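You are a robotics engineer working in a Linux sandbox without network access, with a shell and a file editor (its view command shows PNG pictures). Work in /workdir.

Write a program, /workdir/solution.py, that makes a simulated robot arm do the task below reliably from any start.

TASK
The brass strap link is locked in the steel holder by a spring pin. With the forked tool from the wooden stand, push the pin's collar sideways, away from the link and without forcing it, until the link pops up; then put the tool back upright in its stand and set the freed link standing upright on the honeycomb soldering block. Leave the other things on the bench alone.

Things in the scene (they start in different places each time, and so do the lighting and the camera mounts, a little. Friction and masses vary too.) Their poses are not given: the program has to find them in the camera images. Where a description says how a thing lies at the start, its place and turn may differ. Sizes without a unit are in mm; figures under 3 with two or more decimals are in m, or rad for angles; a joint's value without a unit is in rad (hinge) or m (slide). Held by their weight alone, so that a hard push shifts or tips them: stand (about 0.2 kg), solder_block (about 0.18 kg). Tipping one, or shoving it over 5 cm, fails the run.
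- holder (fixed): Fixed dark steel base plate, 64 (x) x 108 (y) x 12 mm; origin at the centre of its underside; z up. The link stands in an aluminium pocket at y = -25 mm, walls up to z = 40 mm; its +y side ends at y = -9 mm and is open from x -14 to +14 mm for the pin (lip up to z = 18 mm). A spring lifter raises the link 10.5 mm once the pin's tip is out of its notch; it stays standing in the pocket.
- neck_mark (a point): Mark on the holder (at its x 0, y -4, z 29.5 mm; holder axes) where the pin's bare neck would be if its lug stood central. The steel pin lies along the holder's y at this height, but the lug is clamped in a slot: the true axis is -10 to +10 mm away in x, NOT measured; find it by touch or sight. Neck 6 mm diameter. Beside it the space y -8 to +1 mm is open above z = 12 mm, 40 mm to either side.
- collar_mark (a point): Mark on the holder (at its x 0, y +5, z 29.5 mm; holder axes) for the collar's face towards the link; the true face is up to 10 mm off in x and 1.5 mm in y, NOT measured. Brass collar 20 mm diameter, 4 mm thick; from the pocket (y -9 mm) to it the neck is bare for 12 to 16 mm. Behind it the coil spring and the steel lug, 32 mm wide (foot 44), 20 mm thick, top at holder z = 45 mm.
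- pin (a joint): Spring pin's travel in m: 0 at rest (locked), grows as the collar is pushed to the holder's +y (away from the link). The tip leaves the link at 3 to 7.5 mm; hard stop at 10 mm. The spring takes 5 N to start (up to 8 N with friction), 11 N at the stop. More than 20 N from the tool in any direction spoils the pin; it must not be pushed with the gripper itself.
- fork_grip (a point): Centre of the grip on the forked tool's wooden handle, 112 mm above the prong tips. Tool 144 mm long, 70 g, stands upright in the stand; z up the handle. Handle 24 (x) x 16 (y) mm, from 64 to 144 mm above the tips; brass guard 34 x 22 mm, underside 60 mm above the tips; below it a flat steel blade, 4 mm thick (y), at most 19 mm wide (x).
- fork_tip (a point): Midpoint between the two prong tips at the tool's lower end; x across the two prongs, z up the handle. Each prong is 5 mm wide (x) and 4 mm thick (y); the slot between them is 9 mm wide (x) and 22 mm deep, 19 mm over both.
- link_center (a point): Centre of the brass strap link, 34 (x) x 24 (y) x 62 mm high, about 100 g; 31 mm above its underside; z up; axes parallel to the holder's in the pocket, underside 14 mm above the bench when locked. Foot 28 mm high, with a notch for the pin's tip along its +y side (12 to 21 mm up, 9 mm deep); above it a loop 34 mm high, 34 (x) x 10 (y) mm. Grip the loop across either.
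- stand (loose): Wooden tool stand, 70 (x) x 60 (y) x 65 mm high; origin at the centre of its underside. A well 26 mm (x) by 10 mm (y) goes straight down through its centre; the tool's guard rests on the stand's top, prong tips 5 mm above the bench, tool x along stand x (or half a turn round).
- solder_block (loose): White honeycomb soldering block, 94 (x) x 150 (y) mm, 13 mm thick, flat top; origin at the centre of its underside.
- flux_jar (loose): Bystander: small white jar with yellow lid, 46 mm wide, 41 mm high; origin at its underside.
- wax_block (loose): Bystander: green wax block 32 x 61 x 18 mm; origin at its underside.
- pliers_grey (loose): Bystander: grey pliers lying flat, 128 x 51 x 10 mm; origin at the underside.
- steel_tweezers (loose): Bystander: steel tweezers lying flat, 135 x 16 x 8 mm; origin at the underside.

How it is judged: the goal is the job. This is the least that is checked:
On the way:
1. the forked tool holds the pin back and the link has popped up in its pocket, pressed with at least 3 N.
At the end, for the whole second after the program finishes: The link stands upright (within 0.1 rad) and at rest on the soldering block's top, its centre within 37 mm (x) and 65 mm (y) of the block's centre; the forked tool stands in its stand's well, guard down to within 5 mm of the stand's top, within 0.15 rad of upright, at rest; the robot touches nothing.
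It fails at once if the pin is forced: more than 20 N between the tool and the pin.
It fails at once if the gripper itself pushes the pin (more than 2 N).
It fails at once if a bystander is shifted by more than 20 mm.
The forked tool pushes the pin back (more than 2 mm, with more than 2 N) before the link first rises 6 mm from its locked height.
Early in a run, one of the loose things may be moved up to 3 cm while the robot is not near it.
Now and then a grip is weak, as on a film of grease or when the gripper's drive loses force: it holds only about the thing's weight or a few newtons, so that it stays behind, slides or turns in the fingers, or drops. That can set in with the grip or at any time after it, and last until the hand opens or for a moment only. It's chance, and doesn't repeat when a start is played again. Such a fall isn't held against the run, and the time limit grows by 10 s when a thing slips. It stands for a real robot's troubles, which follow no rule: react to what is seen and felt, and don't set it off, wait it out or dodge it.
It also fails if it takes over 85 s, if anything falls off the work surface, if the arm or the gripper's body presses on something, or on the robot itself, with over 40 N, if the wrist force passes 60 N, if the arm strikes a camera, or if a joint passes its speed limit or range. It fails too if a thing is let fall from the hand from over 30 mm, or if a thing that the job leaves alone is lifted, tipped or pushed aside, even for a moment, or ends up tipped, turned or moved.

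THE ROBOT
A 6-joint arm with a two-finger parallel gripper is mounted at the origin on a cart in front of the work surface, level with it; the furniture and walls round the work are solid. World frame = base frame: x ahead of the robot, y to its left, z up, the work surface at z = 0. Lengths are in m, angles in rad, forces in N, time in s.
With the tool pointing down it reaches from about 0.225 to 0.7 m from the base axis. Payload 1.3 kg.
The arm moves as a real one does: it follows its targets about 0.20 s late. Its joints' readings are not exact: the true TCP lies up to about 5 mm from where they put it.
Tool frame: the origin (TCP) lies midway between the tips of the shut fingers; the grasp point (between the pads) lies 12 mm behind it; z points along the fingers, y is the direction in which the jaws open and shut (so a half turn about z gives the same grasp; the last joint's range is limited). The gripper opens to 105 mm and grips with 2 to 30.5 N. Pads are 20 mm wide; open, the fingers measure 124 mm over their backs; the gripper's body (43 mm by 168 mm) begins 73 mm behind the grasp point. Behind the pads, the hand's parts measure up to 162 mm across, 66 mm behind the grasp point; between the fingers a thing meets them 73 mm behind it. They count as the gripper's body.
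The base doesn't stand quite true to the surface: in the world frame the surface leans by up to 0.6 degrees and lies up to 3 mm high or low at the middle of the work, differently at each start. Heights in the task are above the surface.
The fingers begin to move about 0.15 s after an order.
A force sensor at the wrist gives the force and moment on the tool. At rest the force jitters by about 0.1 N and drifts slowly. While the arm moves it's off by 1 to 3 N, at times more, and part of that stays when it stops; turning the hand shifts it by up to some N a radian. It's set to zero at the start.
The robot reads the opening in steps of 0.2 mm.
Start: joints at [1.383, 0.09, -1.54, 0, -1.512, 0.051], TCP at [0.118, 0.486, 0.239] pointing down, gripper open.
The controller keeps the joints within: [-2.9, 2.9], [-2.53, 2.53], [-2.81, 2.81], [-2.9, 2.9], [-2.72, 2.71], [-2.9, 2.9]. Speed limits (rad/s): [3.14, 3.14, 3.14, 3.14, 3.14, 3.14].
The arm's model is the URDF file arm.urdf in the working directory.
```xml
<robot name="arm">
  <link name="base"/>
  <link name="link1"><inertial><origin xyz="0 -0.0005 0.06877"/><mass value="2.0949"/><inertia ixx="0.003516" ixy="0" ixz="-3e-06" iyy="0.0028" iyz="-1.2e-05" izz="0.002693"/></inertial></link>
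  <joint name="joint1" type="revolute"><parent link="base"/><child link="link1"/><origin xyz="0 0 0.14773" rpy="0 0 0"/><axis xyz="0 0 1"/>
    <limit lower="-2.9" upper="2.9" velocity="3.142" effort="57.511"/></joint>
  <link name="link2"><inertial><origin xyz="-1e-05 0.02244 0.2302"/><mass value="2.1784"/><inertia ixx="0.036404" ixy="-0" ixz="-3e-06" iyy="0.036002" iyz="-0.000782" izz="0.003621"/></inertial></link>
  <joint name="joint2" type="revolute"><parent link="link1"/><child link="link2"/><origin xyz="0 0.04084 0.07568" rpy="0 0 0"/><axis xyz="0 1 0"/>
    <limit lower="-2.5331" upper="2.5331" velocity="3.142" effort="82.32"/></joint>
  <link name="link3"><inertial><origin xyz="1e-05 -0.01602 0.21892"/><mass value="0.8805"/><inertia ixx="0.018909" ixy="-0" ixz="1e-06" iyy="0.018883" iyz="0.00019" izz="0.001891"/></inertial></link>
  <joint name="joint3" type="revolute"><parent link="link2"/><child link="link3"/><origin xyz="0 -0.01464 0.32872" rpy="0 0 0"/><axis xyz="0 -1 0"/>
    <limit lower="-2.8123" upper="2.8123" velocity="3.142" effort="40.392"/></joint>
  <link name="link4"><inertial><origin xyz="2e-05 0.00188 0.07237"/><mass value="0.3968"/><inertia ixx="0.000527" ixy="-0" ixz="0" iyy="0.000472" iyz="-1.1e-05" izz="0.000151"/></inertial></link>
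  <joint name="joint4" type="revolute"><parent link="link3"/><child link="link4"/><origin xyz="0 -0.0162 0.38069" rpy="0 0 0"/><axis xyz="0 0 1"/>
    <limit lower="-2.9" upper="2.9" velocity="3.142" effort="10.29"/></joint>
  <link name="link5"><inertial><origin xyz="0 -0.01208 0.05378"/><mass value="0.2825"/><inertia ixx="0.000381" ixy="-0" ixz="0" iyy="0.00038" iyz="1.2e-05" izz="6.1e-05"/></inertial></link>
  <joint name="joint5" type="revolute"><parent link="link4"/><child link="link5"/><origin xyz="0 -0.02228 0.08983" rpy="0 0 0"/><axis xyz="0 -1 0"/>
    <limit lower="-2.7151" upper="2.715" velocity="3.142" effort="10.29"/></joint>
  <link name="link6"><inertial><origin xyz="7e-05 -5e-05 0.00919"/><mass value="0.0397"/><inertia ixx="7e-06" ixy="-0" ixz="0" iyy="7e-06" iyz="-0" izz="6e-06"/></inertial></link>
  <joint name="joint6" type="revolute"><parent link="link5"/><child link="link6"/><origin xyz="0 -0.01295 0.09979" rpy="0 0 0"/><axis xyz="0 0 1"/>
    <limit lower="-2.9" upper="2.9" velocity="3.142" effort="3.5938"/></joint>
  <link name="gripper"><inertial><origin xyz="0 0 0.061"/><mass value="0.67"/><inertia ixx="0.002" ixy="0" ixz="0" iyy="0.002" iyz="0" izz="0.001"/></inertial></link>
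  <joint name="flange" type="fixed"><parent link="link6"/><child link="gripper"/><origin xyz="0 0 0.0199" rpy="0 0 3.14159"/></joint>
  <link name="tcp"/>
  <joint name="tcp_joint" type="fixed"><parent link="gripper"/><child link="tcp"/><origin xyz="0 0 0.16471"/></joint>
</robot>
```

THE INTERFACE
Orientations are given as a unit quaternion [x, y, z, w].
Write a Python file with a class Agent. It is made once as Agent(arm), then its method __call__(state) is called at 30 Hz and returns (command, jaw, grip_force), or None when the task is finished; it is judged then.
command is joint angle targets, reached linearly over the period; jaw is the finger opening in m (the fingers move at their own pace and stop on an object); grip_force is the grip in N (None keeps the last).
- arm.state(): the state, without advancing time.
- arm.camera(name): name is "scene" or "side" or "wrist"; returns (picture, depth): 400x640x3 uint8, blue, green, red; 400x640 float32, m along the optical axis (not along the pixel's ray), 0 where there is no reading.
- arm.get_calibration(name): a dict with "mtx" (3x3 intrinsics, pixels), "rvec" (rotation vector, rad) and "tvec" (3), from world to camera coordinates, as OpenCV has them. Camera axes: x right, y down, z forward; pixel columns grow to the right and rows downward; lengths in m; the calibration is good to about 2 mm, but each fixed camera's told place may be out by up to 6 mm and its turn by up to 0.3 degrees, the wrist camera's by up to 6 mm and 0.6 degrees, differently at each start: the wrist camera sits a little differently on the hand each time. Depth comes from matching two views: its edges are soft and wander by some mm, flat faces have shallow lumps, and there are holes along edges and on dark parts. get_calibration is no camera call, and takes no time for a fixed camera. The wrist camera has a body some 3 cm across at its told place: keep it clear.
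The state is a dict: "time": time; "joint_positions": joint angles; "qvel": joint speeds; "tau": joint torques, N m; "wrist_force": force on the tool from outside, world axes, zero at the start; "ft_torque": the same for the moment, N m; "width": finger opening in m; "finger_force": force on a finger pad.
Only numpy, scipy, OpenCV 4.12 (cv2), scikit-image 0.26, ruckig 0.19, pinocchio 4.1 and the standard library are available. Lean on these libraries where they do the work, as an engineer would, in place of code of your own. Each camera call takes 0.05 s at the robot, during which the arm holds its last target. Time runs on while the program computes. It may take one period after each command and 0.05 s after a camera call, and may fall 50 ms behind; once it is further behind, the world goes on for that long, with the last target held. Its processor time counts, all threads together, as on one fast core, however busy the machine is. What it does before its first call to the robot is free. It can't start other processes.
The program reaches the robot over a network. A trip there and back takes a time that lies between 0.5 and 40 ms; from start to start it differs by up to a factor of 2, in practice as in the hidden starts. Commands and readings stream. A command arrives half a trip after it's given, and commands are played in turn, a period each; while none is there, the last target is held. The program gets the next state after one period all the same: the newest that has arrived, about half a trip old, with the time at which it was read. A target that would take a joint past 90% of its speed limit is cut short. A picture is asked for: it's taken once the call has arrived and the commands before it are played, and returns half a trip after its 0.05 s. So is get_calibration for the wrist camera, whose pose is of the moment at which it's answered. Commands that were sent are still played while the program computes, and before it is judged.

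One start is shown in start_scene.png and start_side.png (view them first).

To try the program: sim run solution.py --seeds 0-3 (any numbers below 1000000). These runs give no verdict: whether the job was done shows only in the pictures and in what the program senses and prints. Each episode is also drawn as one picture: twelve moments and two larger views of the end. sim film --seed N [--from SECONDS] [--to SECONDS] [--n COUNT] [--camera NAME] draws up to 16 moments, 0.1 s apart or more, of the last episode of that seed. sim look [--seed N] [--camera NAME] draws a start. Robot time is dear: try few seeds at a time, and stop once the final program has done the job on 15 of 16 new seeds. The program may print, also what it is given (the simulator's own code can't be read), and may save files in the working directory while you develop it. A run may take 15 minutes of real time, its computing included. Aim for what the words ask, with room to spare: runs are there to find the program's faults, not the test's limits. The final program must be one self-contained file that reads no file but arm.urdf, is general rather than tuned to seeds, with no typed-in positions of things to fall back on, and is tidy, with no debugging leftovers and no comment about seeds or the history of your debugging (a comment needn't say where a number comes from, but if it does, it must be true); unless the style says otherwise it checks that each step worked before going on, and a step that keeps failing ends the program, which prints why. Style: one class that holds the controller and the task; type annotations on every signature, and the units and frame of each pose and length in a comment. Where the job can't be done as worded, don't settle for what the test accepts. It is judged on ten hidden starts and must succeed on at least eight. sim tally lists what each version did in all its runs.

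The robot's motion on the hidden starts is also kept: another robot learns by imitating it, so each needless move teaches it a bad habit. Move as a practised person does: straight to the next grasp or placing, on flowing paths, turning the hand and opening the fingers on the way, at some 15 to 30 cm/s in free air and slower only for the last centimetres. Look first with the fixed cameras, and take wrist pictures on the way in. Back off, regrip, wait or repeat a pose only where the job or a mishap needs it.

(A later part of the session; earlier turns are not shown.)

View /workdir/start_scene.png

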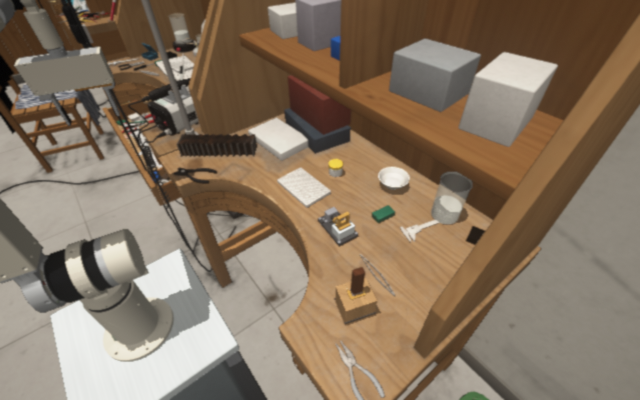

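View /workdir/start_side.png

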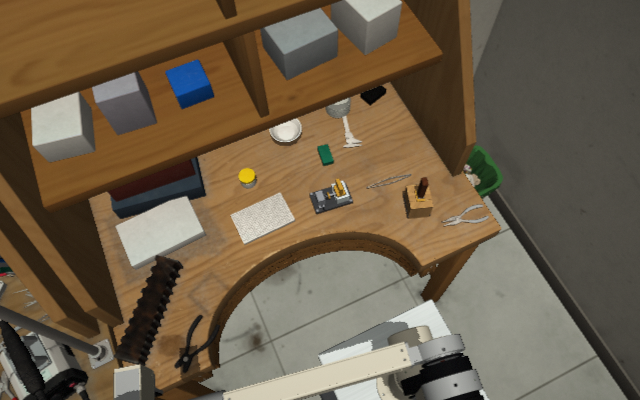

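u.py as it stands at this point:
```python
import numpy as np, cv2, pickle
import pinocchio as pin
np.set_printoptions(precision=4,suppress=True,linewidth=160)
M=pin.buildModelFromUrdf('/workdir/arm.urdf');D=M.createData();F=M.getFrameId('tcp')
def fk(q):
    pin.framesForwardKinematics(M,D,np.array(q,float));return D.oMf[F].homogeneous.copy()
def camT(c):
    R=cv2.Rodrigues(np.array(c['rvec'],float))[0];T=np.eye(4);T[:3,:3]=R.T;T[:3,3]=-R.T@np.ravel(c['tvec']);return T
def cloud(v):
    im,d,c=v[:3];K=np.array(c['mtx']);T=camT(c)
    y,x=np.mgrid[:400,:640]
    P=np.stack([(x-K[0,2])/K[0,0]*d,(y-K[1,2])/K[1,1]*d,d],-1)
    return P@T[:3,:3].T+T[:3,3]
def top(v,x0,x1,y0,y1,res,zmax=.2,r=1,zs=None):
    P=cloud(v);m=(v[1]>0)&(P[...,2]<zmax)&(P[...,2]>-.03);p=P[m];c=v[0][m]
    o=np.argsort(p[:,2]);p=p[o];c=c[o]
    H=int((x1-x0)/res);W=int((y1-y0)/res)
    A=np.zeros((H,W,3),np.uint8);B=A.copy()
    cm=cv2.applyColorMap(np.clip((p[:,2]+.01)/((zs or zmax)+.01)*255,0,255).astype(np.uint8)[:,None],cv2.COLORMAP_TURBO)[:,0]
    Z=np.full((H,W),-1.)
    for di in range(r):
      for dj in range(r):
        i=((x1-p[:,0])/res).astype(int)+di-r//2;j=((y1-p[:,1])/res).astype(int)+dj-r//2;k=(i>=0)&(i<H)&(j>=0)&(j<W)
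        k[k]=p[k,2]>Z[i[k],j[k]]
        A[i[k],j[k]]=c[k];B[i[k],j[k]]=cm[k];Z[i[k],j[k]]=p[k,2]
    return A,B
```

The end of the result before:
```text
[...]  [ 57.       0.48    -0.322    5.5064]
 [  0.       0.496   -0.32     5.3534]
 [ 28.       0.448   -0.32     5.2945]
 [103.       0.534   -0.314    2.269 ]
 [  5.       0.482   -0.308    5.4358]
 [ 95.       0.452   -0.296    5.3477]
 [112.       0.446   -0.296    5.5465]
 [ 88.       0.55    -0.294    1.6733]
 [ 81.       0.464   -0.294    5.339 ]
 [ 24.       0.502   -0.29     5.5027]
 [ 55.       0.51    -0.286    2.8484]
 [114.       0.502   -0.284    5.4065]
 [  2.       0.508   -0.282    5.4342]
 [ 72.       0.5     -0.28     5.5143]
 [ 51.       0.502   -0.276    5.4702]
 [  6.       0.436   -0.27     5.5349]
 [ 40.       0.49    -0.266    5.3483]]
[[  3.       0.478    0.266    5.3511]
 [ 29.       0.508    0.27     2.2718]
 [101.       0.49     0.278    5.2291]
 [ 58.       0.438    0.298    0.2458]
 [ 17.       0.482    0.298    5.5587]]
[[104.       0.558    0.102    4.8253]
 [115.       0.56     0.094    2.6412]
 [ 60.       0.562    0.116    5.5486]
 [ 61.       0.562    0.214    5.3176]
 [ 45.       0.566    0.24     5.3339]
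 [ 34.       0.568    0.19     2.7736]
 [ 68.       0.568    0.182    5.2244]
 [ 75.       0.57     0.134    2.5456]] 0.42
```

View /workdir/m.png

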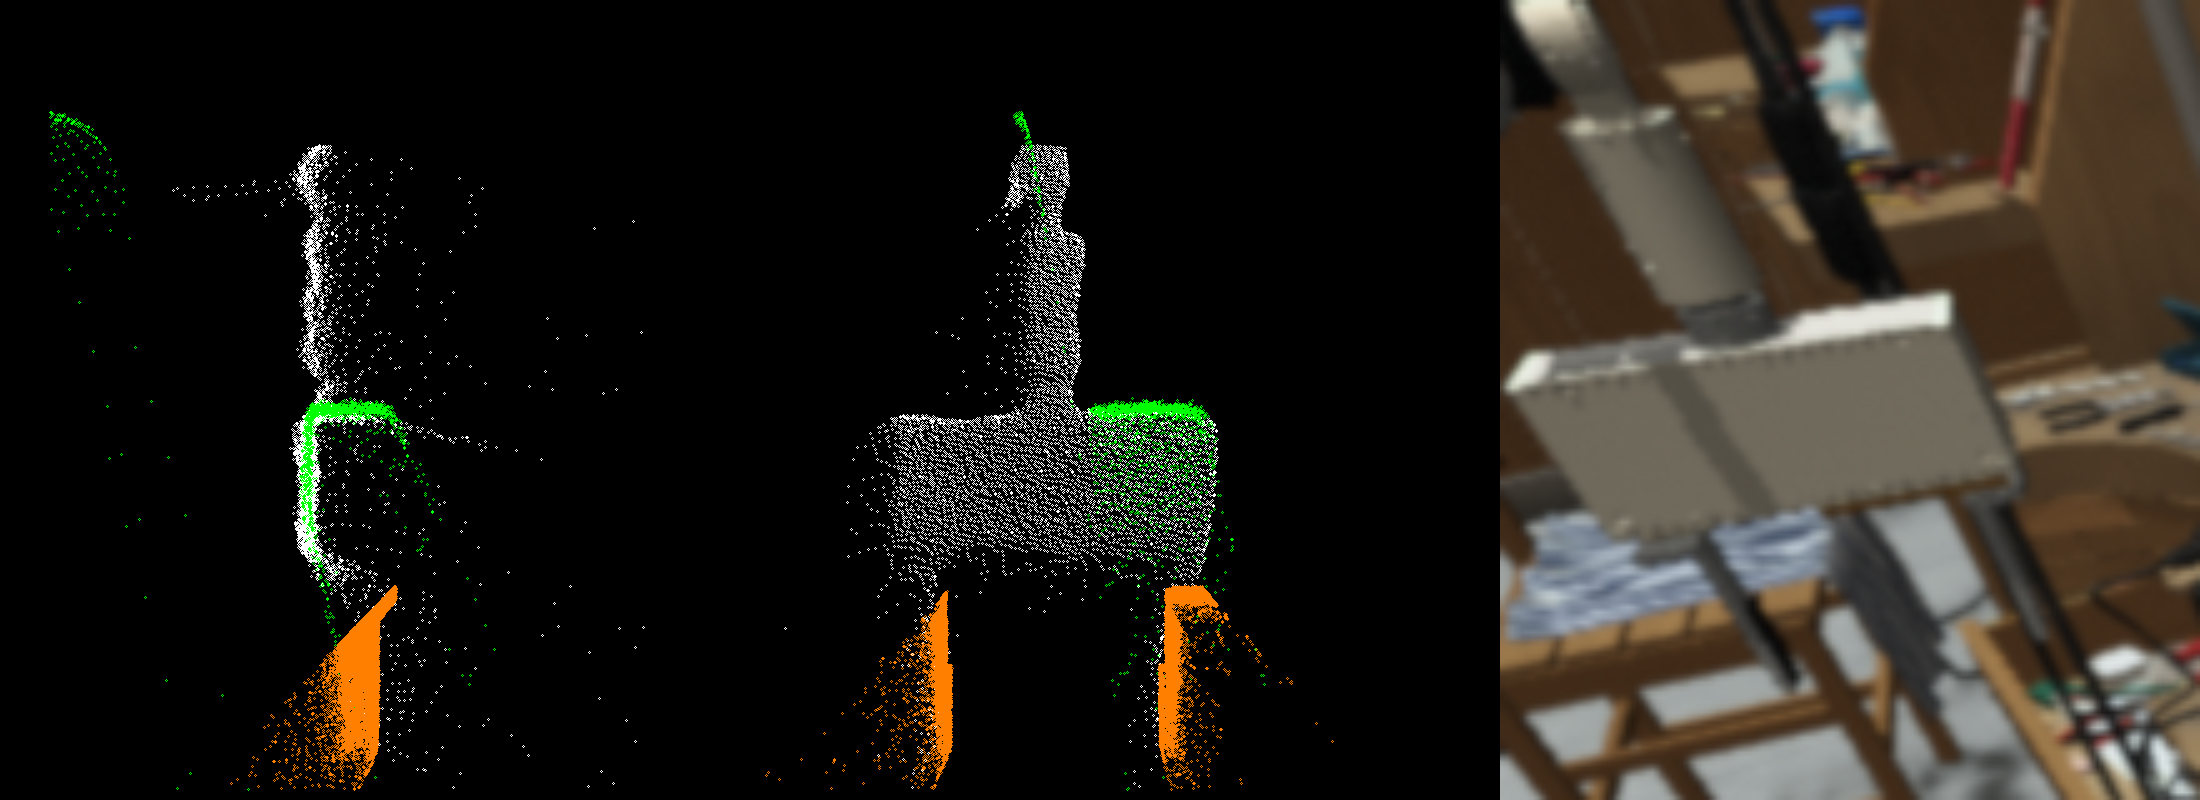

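```bash
cd /workdir; cat > probe1.py <<'E'
import numpy as np, pickle, pinocchio as pin, ruckig
from scipy.spatial.transform import Rotation as Rot
DOWN=np.diag([1.,-1,-1])
class Agent:
    def __init__(s, arm):
        s.arm=arm; s.m=pin.buildModelFromUrdf('arm.urdf'); s.d=s.m.createData(); s.f=s.m.getFrameId('tcp')
        s.st=arm.state(); s.q=np.array(s.st['joint_positions']); T=s.fk(s.q)
        s.otg=ruckig.Ruckig(6,1/30); s.i=ruckig.InputParameter(6); s.o=ruckig.OutputParameter(6)
        s.i.current_position=[*T[:3,3],*Rot.from_matrix(T[:3,:3]@DOWN).as_euler('ZYX')]
        s.i.max_acceleration=[.8]*3+[4]*3; s.i.max_jerk=[6]*3+[30]*3; s.i.synchronization=ruckig.Synchronization.Phase
        s.jaw=.105; s.log=[]; s.views={}; s.g=s.task()
    def fk(s,q):
        pin.framesForwardKinematics(s.m,s.d,q); return s.d.oMf[s.f].homogeneous.copy()
    def ik(s,p):
        G=pin.SE3(Rot.from_euler('ZYX',p[3:]).as_matrix()@DOWN,np.array(p[:3])); q=s.q.copy()
        for _ in range(5):
            e=pin.log(pin.SE3(s.fk(q)).actInv(G)).vector; q+=np.linalg.solve(pin.computeFrameJacobian(s.m,s.d,q,s.f),e)
        return q
    def go(s,p,v=.25,name=None):
        s.i.target_position=list(p)+[0]; s.i.max_velocity=[v]*3+[1.2]*3
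        while True:
            r=s.otg.update(s.i,s.o); s.o.pass_to_input(s.i); s.q=s.ik(s.o.new_position); yield
            if r!=ruckig.Result.Working: break
        if name:
            for _ in range(18): yield
            s.views[name]=(*s.arm.camera('wrist'),s.arm.get_calibration('wrist'),s.st)
    def task(s):
        yield from s.go([.44,.2,.13,-.1,-.78],name='a')
        yield from s.go([.46,.2,.17,-.1,-.6],name='b')
        s.jaw=.05
        yield from s.go([.455,.03,.13,.25,-.78],name='c')
        yield from s.go([.50,.04,.09,.25,-.6],name='d')
        yield from s.go([.49,.04,.07,.25,-.25],name='e')
        yield from s.go([.47,.0,.06,.9,-.8],name='f')
        yield from s.go([.44,-.2,.1,0,-.78],name='g')
    def __call__(s, st):
        s.st=st; s.log.append((st,s.q))
        try: next(s.g)
        except StopIteration:
            pickle.dump((s.views,s.log),open('data/p1.pkl','wb')); return None
        return s.q,s.jaw,30
E
sim run probe1.py --seeds 1; python -c "
from u import *
V,L=pickle.load(open('data/p1.pkl','rb'))
def dv(v): return cv2.applyColorMap(np.clip((cloud(v)[...,2]+.01)/.1*255,0,255).astype(np.uint8),cv2.COLORMAP_TURBO)*(v[1]>0)[...,None].astype(np.uint8)
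I=[V[k][0] for k in 'abcdefg']+[dv(V['a']),dv(V['c'])]
cv2.imwrite('m.png',np.vstack([np.hstack(I[i:i+3]) for i in (0,3,6)]))
for st,q in L[::4][:48]: print(round(st['time'],2),(fk(st['joint_positions'])-fk(q))[:3,3]*1000,(st['joint_positions']-q)*1000,st['wrist_force'],st['width'])
"
```

View /workdir/m.png

```text
seed 1: ran (13.15 s)
  peaks (forces smoothed over 0.04 s; joint_speed as a share of its limit): {'wrist_N': 0.73, 'joint_speed': 0.89}
seed 1 drawn, picture: /workdir/pics/film_9_1.png
1 run
0.0 [0. 0. 0.] [0. 0. 0. 0. 0. 0.] [0. 0. 0.] 0.105043
0.13 [-2.3643  2.0928  0.7985] [ 5.2741  9.2813 11.5662  0.3197 -8.0201 -5.2997] [-0.0315  0.0266 -0.0729] 0.105043
0.27 [-15.2521  13.8813   4.889 ] [ 34.059   57.8509  71.2177   3.4584 -47.993  -32.5361] [-0.0484  0.6269 -0.1439] 0.105043
0.4 [-33.233   30.0164  10.4838] [  73.7728  121.1725  146.6353   14.328  -102.6712  -73.6636] [-0.3544  0.2487  1.3976] 0.105043
0.53 [-44.8007  41.0215  14.6676] [  99.2355  154.3722  185.3227   31.9925 -135.5752 -107.3591] [-2.3895  2.3107  1.3663] 0.105043
0.67 [-48.5586  44.7524  16.4329] [ 105.5452  152.1502  184.7626   53.2199 -143.4038 -129.764 ] [-1.4609  0.0467 -1.8345] 0.105043
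0.8 [-49.4711  45.7728  16.9962] [ 103.4576  133.697   170.1831   78.3259 -141.8082 -151.542 ] [-1.0529 -1.2856  0.1516] 0.105043
0.93 [-49.547   45.9705  17.0287] [  98.175   106.1665  151.382   108.4959 -137.5253 -178.9048] [-2.072  -0.3837 -0.9526] 0.105043
1.07 [-49.3326  45.8656  16.9176] [  92.1071   70.3502  130.4027  145.2966 -131.5447 -214.8453] [-3.098  -0.6713  0.0269] 0.105043
1.2 [-48.974   45.5511  16.8302] [  87.2397   25.7593  106.6192  189.7493 -121.889  -261.0463] [-1.2396 -0.3121 -1.3721] 0.105043
1.33 [-48.4362  44.9344  16.9064] [  85.0772  -27.243    78.2104  239.8238 -103.9535 -315.3187] [-0.1442 -0.1483  0.6031] 0.105043
1.47 [-42.8075  40.0088  18.2058] [  77.464   -77.9309   42.7254  254.8548  -69.2524 -327.853 ] [-1.0216  1.3283 -2.0781] 0.105043
1.6 [-28.5278  26.4461  13.66  ] [  53.1646  -77.6107   14.2354  187.0348  -31.9755 -239.1909] [-2.733   2.3252 -2.6401] 0.105043
1.73 [-12.4049  11.3361   7.3325] [  23.4813  -41.6296    3.3353   86.1147  -11.6914 -109.7085] [-1.9045  0.4609 -1.7155] 0.105043
1.87 [-3.9859  3.8963  4.2524] [  7.8934 -18.6352   0.8496  30.1902  -4.0655 -37.8537] [-2.2031  0.3986  0.7395] 0.105043
2.0 [-1.0281  1.6541  3.1172] [  2.8377  -9.5272   0.5375   9.7539  -1.3778 -11.899 ] [-1.9008  0.4036 -0.8497] 0.105043
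2.13 [-0.2686  0.7903  1.6938] [ 1.2517 -4.4327  0.2825  3.0835 -0.4785 -3.5613] [-2.375   0.6377 -0.9335] 0.105043
2.27 [-0.0869  0.3814  0.7857] [ 0.6213 -1.9138  0.1171  0.959  -0.1837 -1.0359] [-1.7629  0.2913 -0.7392] 0.105043
2.47 [-0.0365  0.1126  0.1613] [ 0.2703 -0.4445 -0.1346 -0.2199  0.0121  0.303 ] [-2.0324  0.3011 -0.9365] 0.105043
2.6 [-2.293  -0.083  -4.5753] [ 10.0974  -1.9897 -23.9102 -49.9444   8.7818  55.6208] [-2.109   0.7199 -0.6349] 0.105043
2.73 [-10.5322  -1.7974 -20.8635] [  38.7949  -15.3258  -98.2702 -168.116    43.8797  187.3247] [-2.6143 -0.0585 -0.9811] 0.105043
2.87 [-12.5652  -2.5386 -25.7057] [  51.8753  -32.656  -131.8684 -198.1201   71.8292  220.4149] [-1.8914  1.1131 -1.3372] 0.105043
3.0 [ -6.7217  -2.2487 -15.1358] [  30.8738  -23.0531  -80.6523 -113.5484   48.2208  126.1502] [-2.699  -0.178  -0.6777] 0.105043
3.13 [-2.1817 -1.4918 -6.1327] [ 10.4877  -8.3087 -30.76   -42.1228  19.3473  46.6992] [-2.2662  0.31    0.0004] 0.105043
3.27 [-1.3106 -1.1985 -3.554 ] [  3.0837  -2.5056 -12.7096 -13.8526   6.8993  15.2976] [-1.7678  0.3608 -1.0563] 0.105043
3.4 [-0.8351 -0.6421 -1.9602] [ 1.0591 -0.7816 -5.5161 -4.3624  2.4014  4.7915] [-1.9539  0.1036 -0.5102] 0.105043
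3.53 [-0.4792 -0.2411 -0.9669] [ 0.5255 -0.3154 -2.4382 -1.3828  0.906   1.4798] [-2.3812  0.4135 -0.7735] 0.105043
3.73 [-0.152  -0.0158 -0.2802] [ 0.204   0.168  -0.3573 -0.0576 -0.063   0.2599] [-1.8862  0.4295 -0.8958] 0.105043
3.87 [0.558  4.4479 3.2311] [  9.0136  22.2029  31.9042  11.9786 -31.8064  13.0962] [-2.1463  0.4309 -1.0784] 0.104709
4.0 [ 2.1699 20.2224  6.7993] [ 48.7094  72.5625  83.6818  -2.9261 -77.7875  82.3897] [-2.2193  1.0531 -1.133 ] 0.082164
4.13 [ 1.9156 37.2045  7.1236] [ 102.9965  110.1566  109.1468  -52.6846 -105.801   175.4821] [-1.6157  1.2814 -0.3537] 0.054776
4.27 [ 1.7362 46.7869  7.1006] [ 147.3219  119.6648  108.0729 -123.9829 -114.5169  273.3543] [-0.4533 -0.0174 -0.4229] 0.050267
4.4 [ 1.3391 49.961   6.6342] [ 181.3783  103.9025   86.9229 -219.6835 -104.4284  382.4954] [-2.1967  0.9789  1.241 ] 0.0501
4.53 [ 0.6795 47.6159  5.8411] [ 201.6529   68.6654   54.75   -318.0869  -73.2257  483.191 ] [-0.6629  0.2391  0.0226] 0.049933
4.67 [ 0.0927 34.204   5.2575] [ 178.7032   28.2281   27.7987 -342.4743  -35.5524  486.8271] [-0.6677 -1.3675 -1.7368] 0.049933
4.8 [-0.0175 15.8283  3.1812] [  99.8341   10.8099   17.5499 -218.002   -17.5889  300.0317] [-1.7662 -0.7235 -0.2242] 0.049933
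4.93 [-0.0965  4.4274  0.1892] [ 33.6051   6.4005   7.883  -81.4938  -6.9482 110.537 ] [-2.0468 -0.5896 -1.0052] 0.049933
5.07 [ 0.1696  0.797  -0.3875] [  9.5115   4.9654   4.2831 -27.1796  -2.9977  35.5918] [-1.9167 -0.283  -0.7493] 0.049933
5.2 [ 0.2714  0.1451 -0.2783] [ 2.7043  3.5184  2.6167 -8.6321 -1.2831 10.731 ] [-1.6276  0.1244 -0.6342] 0.049933
5.33 [ 0.1373  0.1869 -0.1429] [ 1.1266  1.7547  1.2522 -2.723  -0.5825  3.0998] [-1.7008  0.19   -0.7128] 0.049933
5.53 [-0.0001  0.1552  0.0223] [ 0.4161  0.1205  0.1922 -0.3869 -0.2244  0.3113] [-1.4802  0.0733 -0.4798] 0.049933
5.67 [-4.5169 -0.9068  4.1322] [ -7.1864 -38.8    -21.1452  16.1381  -2.6457 -16.8222] [-1.6905 -0.0093 -0.6151] 0.049933
5.8 [-18.5872  -5.0338  14.9445] [ -27.6988 -146.9985  -87.2028   60.4737   -0.9926  -63.424 ] [-1.9503 -0.2239 -0.917 ] 0.049933
5.93 [-24.9823  -7.095   22.033 ] [ -33.2277 -191.9313 -121.5374   78.8009   14.9565  -83.5358] [-1.9802 -0.1126 -0.9068] 0.049933
6.07 [-16.4343  -5.3486  15.7654] [ -21.5671 -125.2478  -82.9193   50.9685   17.4499  -54.406 ] [-0.6741 -1.1483  0.9009] 0.049933
6.2 [-6.4901 -2.9655  5.9352] [ -9.9816 -48.2178 -33.4537  20.2302   8.8155 -21.6979] [-1.7593  0.6988 -0.4626] 0.049933
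6.33 [-2.6639 -1.8623  1.661 ] [ -4.989  -17.4734 -13.2267   7.0099   3.7452  -7.5378] [-1.8719 -0.0173 -1.1806] 0.049933
6.47 [-1.0544 -0.9824  0.666 ] [-2.3274 -7.0207 -5.3541  2.3461  1.5706 -2.5508] [-1.6261 -0.0712 -0.7921] 0.049933
```

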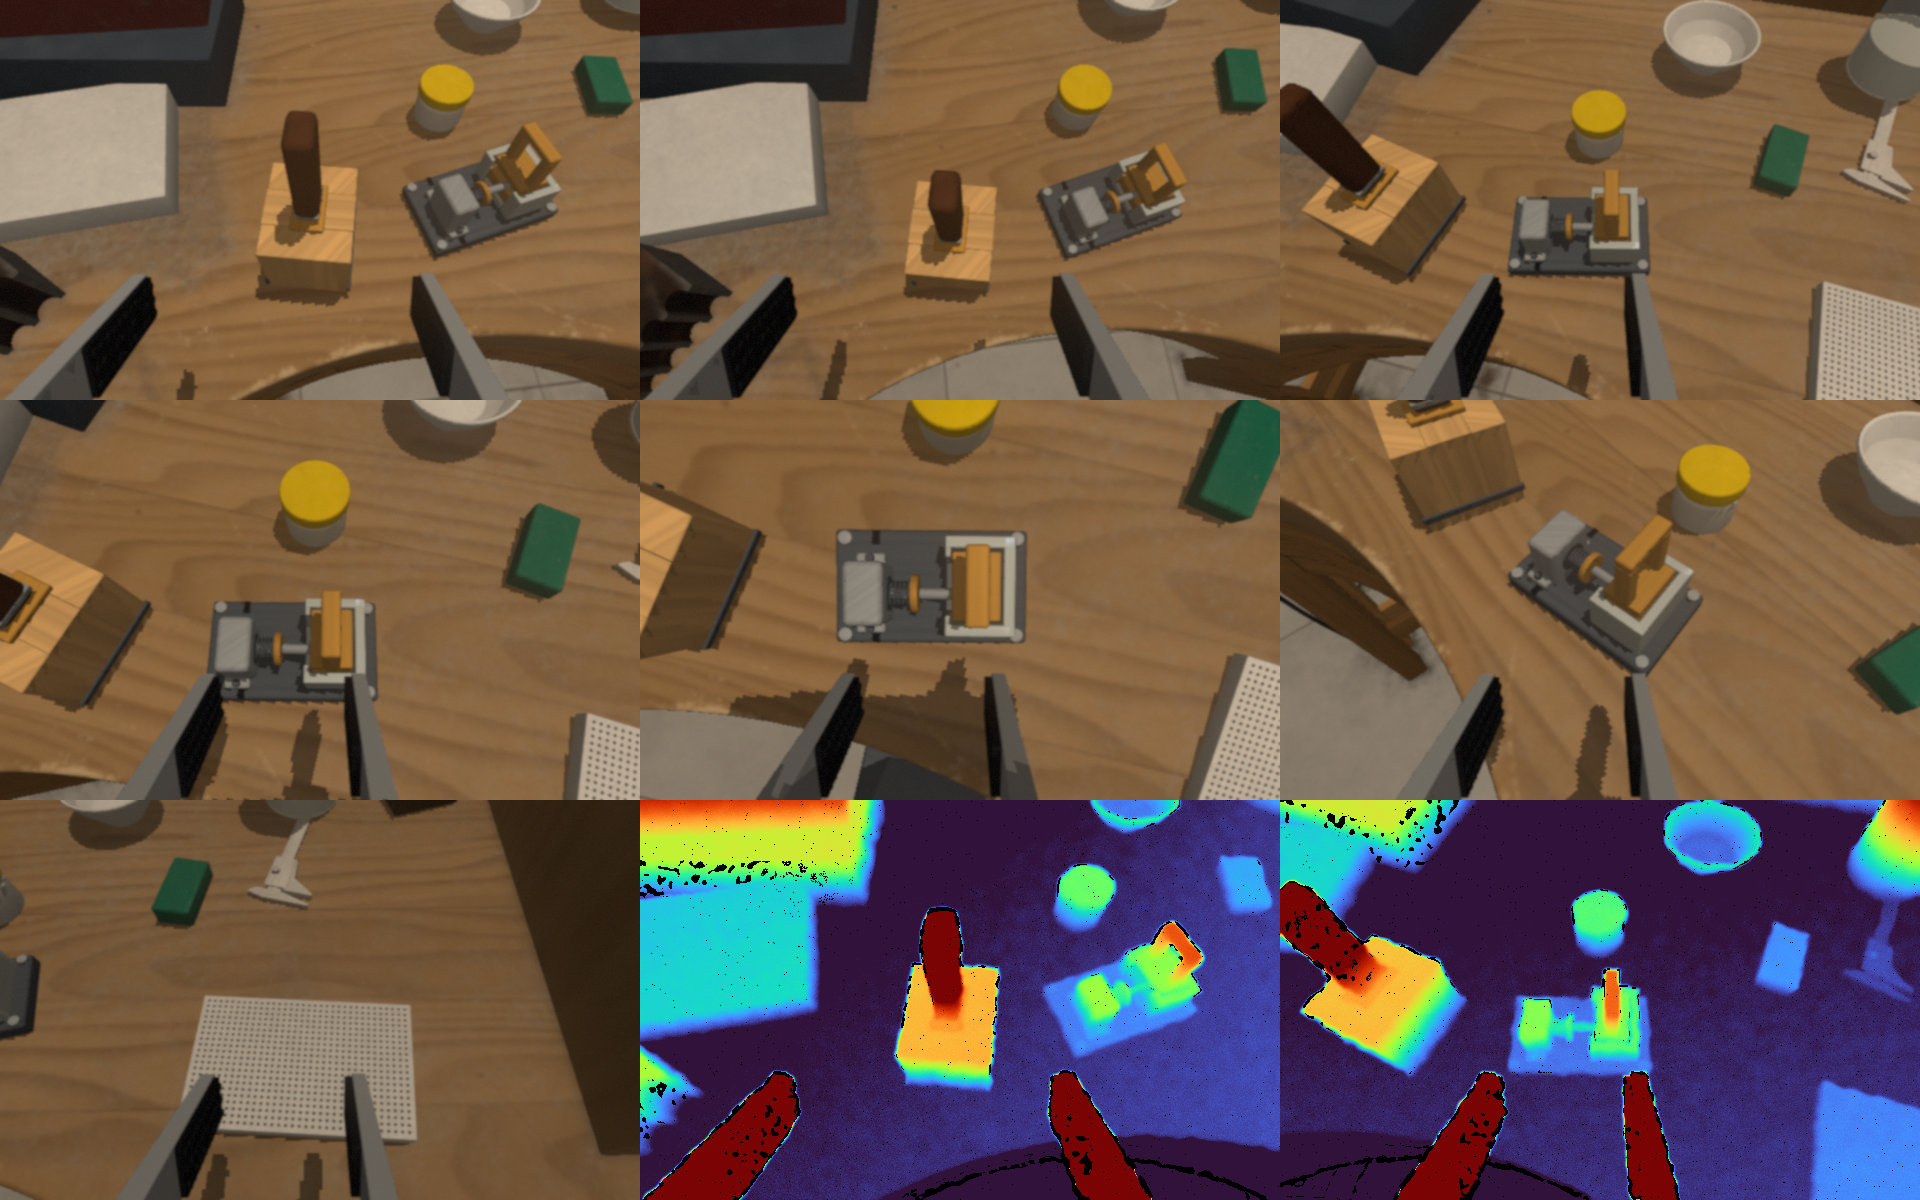

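```bash
cd /workdir; cat > t.py <<'E'
from u import *
from scipy.spatial.transform import Rotation as Rot
V,L=pickle.load(open('data/p1.pkl','rb'))
for k,v in V.items():
    P=cloud(v);m=(v[1]>0)&(abs(P[...,2])<.025);p=P[m];kk=np.ones(len(p),bool)
    for t in [.006,.003,.002,.002]:
      A=np.c_[p[:,0]-.5,p[:,1]-.05,np.ones(len(p))];w=np.linalg.lstsq(A[kk],p[kk,2])[0];r=p[:,2]-A@w;kk=abs(r)<t
    print(k,v[3]['joint_positions'],w,r[kk].std())
def ik(p,q):
    G=pin.SE3(Rot.from_euler('ZYX',p[3:]).as_matrix()@np.diag([1.,-1,-1]),np.array(p[:3]))
    for _ in range(60):
        e=pin.log(pin.SE3(fk(q)).actInv(G)).vector; q=q+.3*np.linalg.solve(pin.computeFrameJacobian(M,D,q,F),e)
    return q
for pt in (20,25,30,35,40):
  print(pt,[round(ik([x,0,z,0,-np.radians(pt),0],np.array([0,.09,-1.54,0,-1.5,0]))[4],2) for x in (.38,.45,.5,.57) for z in (.06,.15)])
o=np.zeros((800,800,3),np.uint8)
for i in (1,5):
 d=pickle.load(open(f'data/s{i}.pkl','rb'))
 for c,col in (('scene',(255,255,255)),('side',(0,255,0))):
  p=cloud(d[c])[d[c][1]>0];p=p[(abs(p[:,1])<.33)&(p[:,0]>.2)&(p[:,0]<.99)&(p[:,2]>0.002)&(p[:,2]<.79)]
  o[(800-p[:,2]*1000).astype(int),(p[:,0]*1000-200).astype(int)]=col
o[::100]=80;o[:,::100]=80
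z=lambda im,x,y,s:cv2.resize(im[y:y+s,x:x+s],(800,800),interpolation=cv2.INTER_CUBIC)
cv2.imwrite('m.png',np.vstack([np.hstack([o,z(V['a'][0],210,100,200)]),np.hstack([z(V['e'][0],190,90,200),z(V['f'][0],225,90,200)])]))
E
python t.py
```

View /workdir/m.png

```text
a [ 0.7739 -0.305  -2.3845 -0.9317 -0.7363  1.4878] [-0.0182 -0.0163 -0.0049] 0.0007698575856748336
b [ 0.6783 -0.2495 -2.1563 -0.5499 -0.8613  1.0627] [-0.0209 -0.0111 -0.0051] 0.0007923581887062919
c [ 0.0144 -0.5757 -2.483   0.353  -0.4952 -0.4829] [-0.0176 -0.0091 -0.0077] 0.0007284686997414766
d [ 0.0716 -0.2248 -2.2648  0.2037 -0.5172 -0.3252] [-0.0196 -0.0069 -0.0065] 0.000679447898196678
e [ 0.1131 -0.0038 -2.0256  0.0441 -0.8721 -0.161 ] [-0.0216 -0.0004 -0.0049] 0.000671079829666994
f [-0.409   0.0291 -2.1521  0.9793 -0.9868 -1.8922] [-0.0042 -0.0014 -0.0039] 0.0006606434052579559
g [-0.6514 -0.296  -2.3349  0.8402 -0.6101 -1.2378] [-0.0143 -0.0037 -0.0069] 0.0006956717914043512
20 [np.float64(-0.81), np.float64(-1.05), np.float64(-0.74), np.float64(-0.97), np.float64(-0.72), np.float64(-0.94), np.float64(-0.73), np.float64(-0.93)]
25 [np.float64(-0.73), np.float64(-0.98), np.float64(-0.64), np.float64(-0.88), np.float64(-0.61), np.float64(-0.84), np.float64(-0.62), np.float64(-0.82)]
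30 [np.float64(-0.65), np.float64(-0.91), np.float64(-0.54), np.float64(-0.79), np.float64(-0.5), np.float64(-0.74), np.float64(-0.5), np.float64(-0.71)]
35 [np.float64(-0.58), np.float64(-0.85), np.float64(-0.43), np.float64(-0.69), np.float64(-0.39), np.float64(-0.63), np.float64(-0.37), np.float64(-0.59)]
40 [np.float64(-0.51), np.float64(-0.79), np.float64(-0.32), np.float64(-0.6), np.float64(-0.26), np.float64(-0.52), np.float64(-0.24), np.float64(-0.47)]
```

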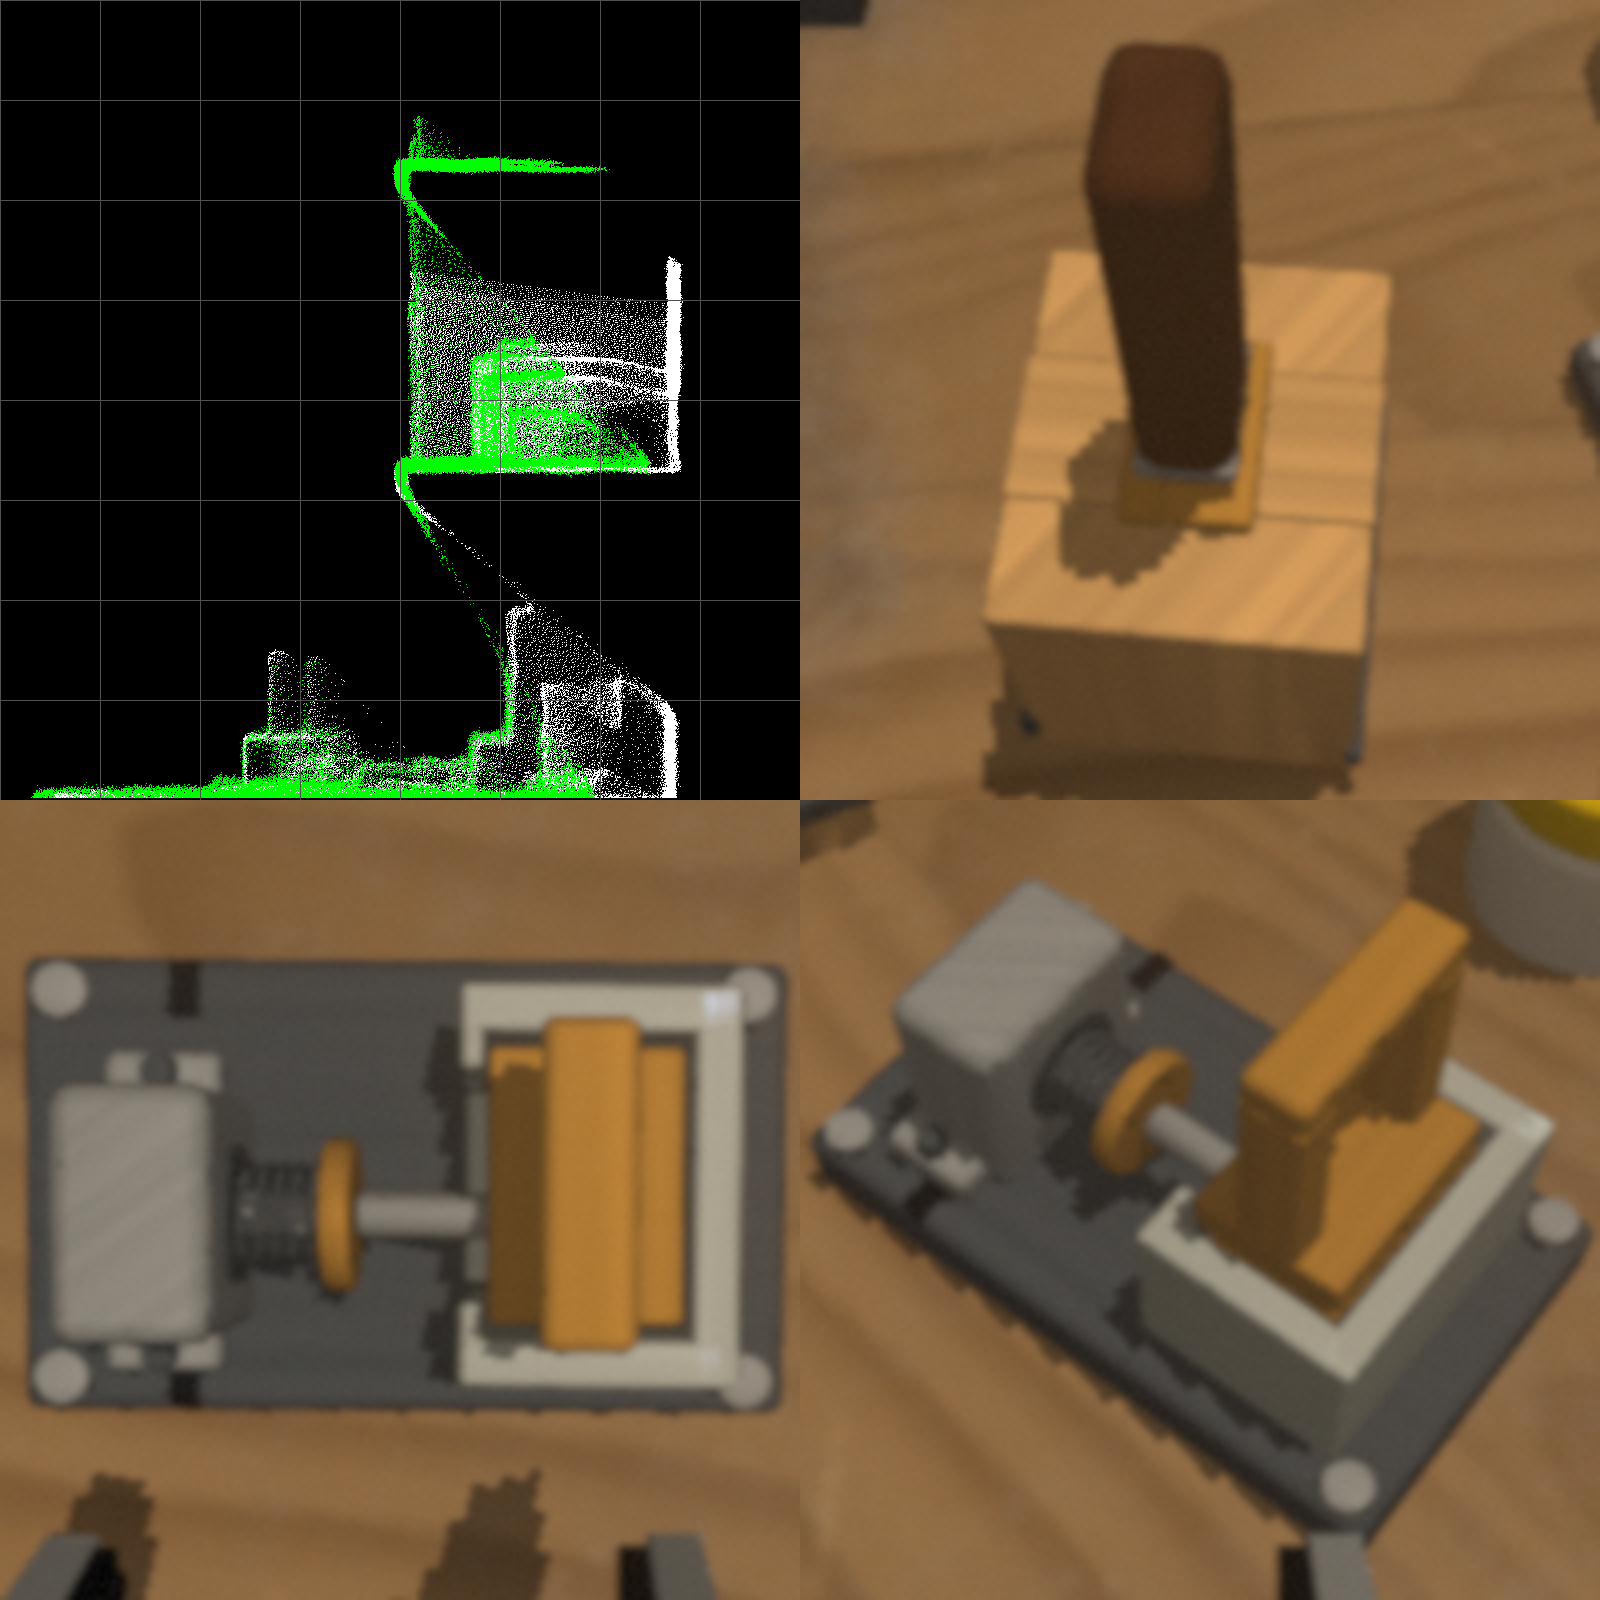

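```bash
cd /workdir; cat > t.py <<'E'
from u import *
V,L=pickle.load(open('data/p1.pkl','rb'))
def plane(v):
    P=cloud(v);m=(v[1]>0)&(abs(P[...,2])<.025);p=P[m];kk=np.ones(len(p),bool)
    for t in [.006,.003,.002,.002]:
      A=np.c_[p[:,0],p[:,1],np.ones(len(p))];w=np.linalg.lstsq(A[kk],p[kk,2])[0];r=p[:,2]-A@w;kk=abs(r)<t
    n=np.array([-w[0],-w[1],1]);return n/np.linalg.norm(n),w[2]
def hit(v,u,h):
    n,c=plane(v);T=camT(v[2]);r=T[:3,:3]@np.linalg.inv(v[2]['mtx'])@[*u,1];o=T[:3,3]
    return o+r*(c+h-n@o)/(n@r)-h*n
v=V['e'];f=lambda x,y,h:hit(v,((x+.5)/4-.5+190,(y-800+.5)/4-.5+90),h)
C=np.array([f(26,958,.012),f(788,963,.012),f(783,1411,.012),f(29,1407,.012)]);o=C.mean(0);ey=C[0]+C[3]-C[1]-C[2];ey/=np.linalg.norm(ey);ex=np.cross(ey,plane(v)[0])
g=lambda p:np.round([(p-o)@ex*1e3,(p-o)@ey*1e3],1)
print(o,np.arctan2(ex[1],ex[0]),'plate',[g(c) for c in C])
for n,h,ps in [('pocket',.04,[(462,984),(742,988),(738,1387),(460,1384),(484,1031),(697,1033),(694,1343)]),('loop',.076,[(545,1018),(637,1351)]),('foot',.042,[(489,1047),(684,1325)]),('lug',.045,[(52,1086),(210,1341)]),('collar',.0295,[(340,1138),(340,1291)]),('ctop',.0395,[(316,1215),(350,1215)]),('neck',.0295,[(400,1194),(400,1237)]),('screw',.014,[(59,989),(61,1377),(744,1379),(31,989)])]: print(n,[g(f(*p,h)) for p in ps])
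I=[cv2.imread(f'looks/side{s}.png') for s in range(120)]
b=np.array([np.median(i[160:220,220:420].reshape(-1,3),0) for i in I]);
sel=[*np.argsort(b.sum(1))[[0,1,2,-1,-2]],*np.argsort(b[:,0]/b[:,2])[[0,-1]],33,93,88,103,108];print(sel,b[sel])
A=cv2.resize(np.vstack([np.hstack([I[s][130:290,170:490] for s in sel[i:i+4]]) for i in (0,4,8)]),None,fx=1.5,fy=1.5)
W=[pickle.load(open(f'data/s{i}.pkl','rb'))['wrist'][0] for i in (0,2)]+[V['a'][0]]
B=np.hstack([cv2.resize(np.hstack([w[260:400,70:190],w[260:400,400:493]]),(640,420),interpolation=cv2.INTER_CUBIC) for w in W])
cv2.imwrite('m.png',np.vstack([A,B]))
E
python t.py
```

View /workdir/m.png

```text
[ 0.5285  0.0546 -0.0055] 0.2440286549733402 plate [array([31.7, 53.5]), array([ 31.7, -53.5]), array([-31.7, -53.6]), array([-31.7,  53.6])]
pocket [array([24.7, -9. ]), array([ 24.4, -43.4]), array([-24.9, -43.5]), array([-24.7,  -8.9]), array([ 18.9, -11.7]), array([ 18.9, -38. ]), array([-19.4, -38. ])]
loop [array([ 16.5, -19. ]), array([-17. , -28.5])]
foot [array([ 16.8, -12.4]), array([-17. , -36.5])]
lug [array([11.5, 39.9]), array([-19.1,  21.1])]
collar [array([6.1, 7.3]), array([-13.8,   7.3])]
ctop [array([-3.8,  9. ]), array([-3.8,  4.8])]
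neck [array([-1.1, -0.5]), array([-6.7, -0.5])]
screw [array([27.1, 48.3]), array([-27.1,  48.4]), array([-26.9, -47.7]), array([27.1, 52.2])]
[np.int64(79), np.int64(23), np.int64(111), np.int64(114), np.int64(95), np.int64(111), np.int64(78), 33, 93, 88, 103, 108] [[ 75.  117.  155. ]
 [ 72.  120.  161. ]
 [ 72.  120.  163. ]
 [112.  171.  217. ]
 [117.  172.  210. ]
 [ 72.  120.  163. ]
 [118.  165.  200. ]
 [100.  145.  179. ]
 [ 96.  146.  186. ]
 [108.  157.  195. ]
 [109.  159.  199. ]
 [ 96.  142.5 182. ]]
```

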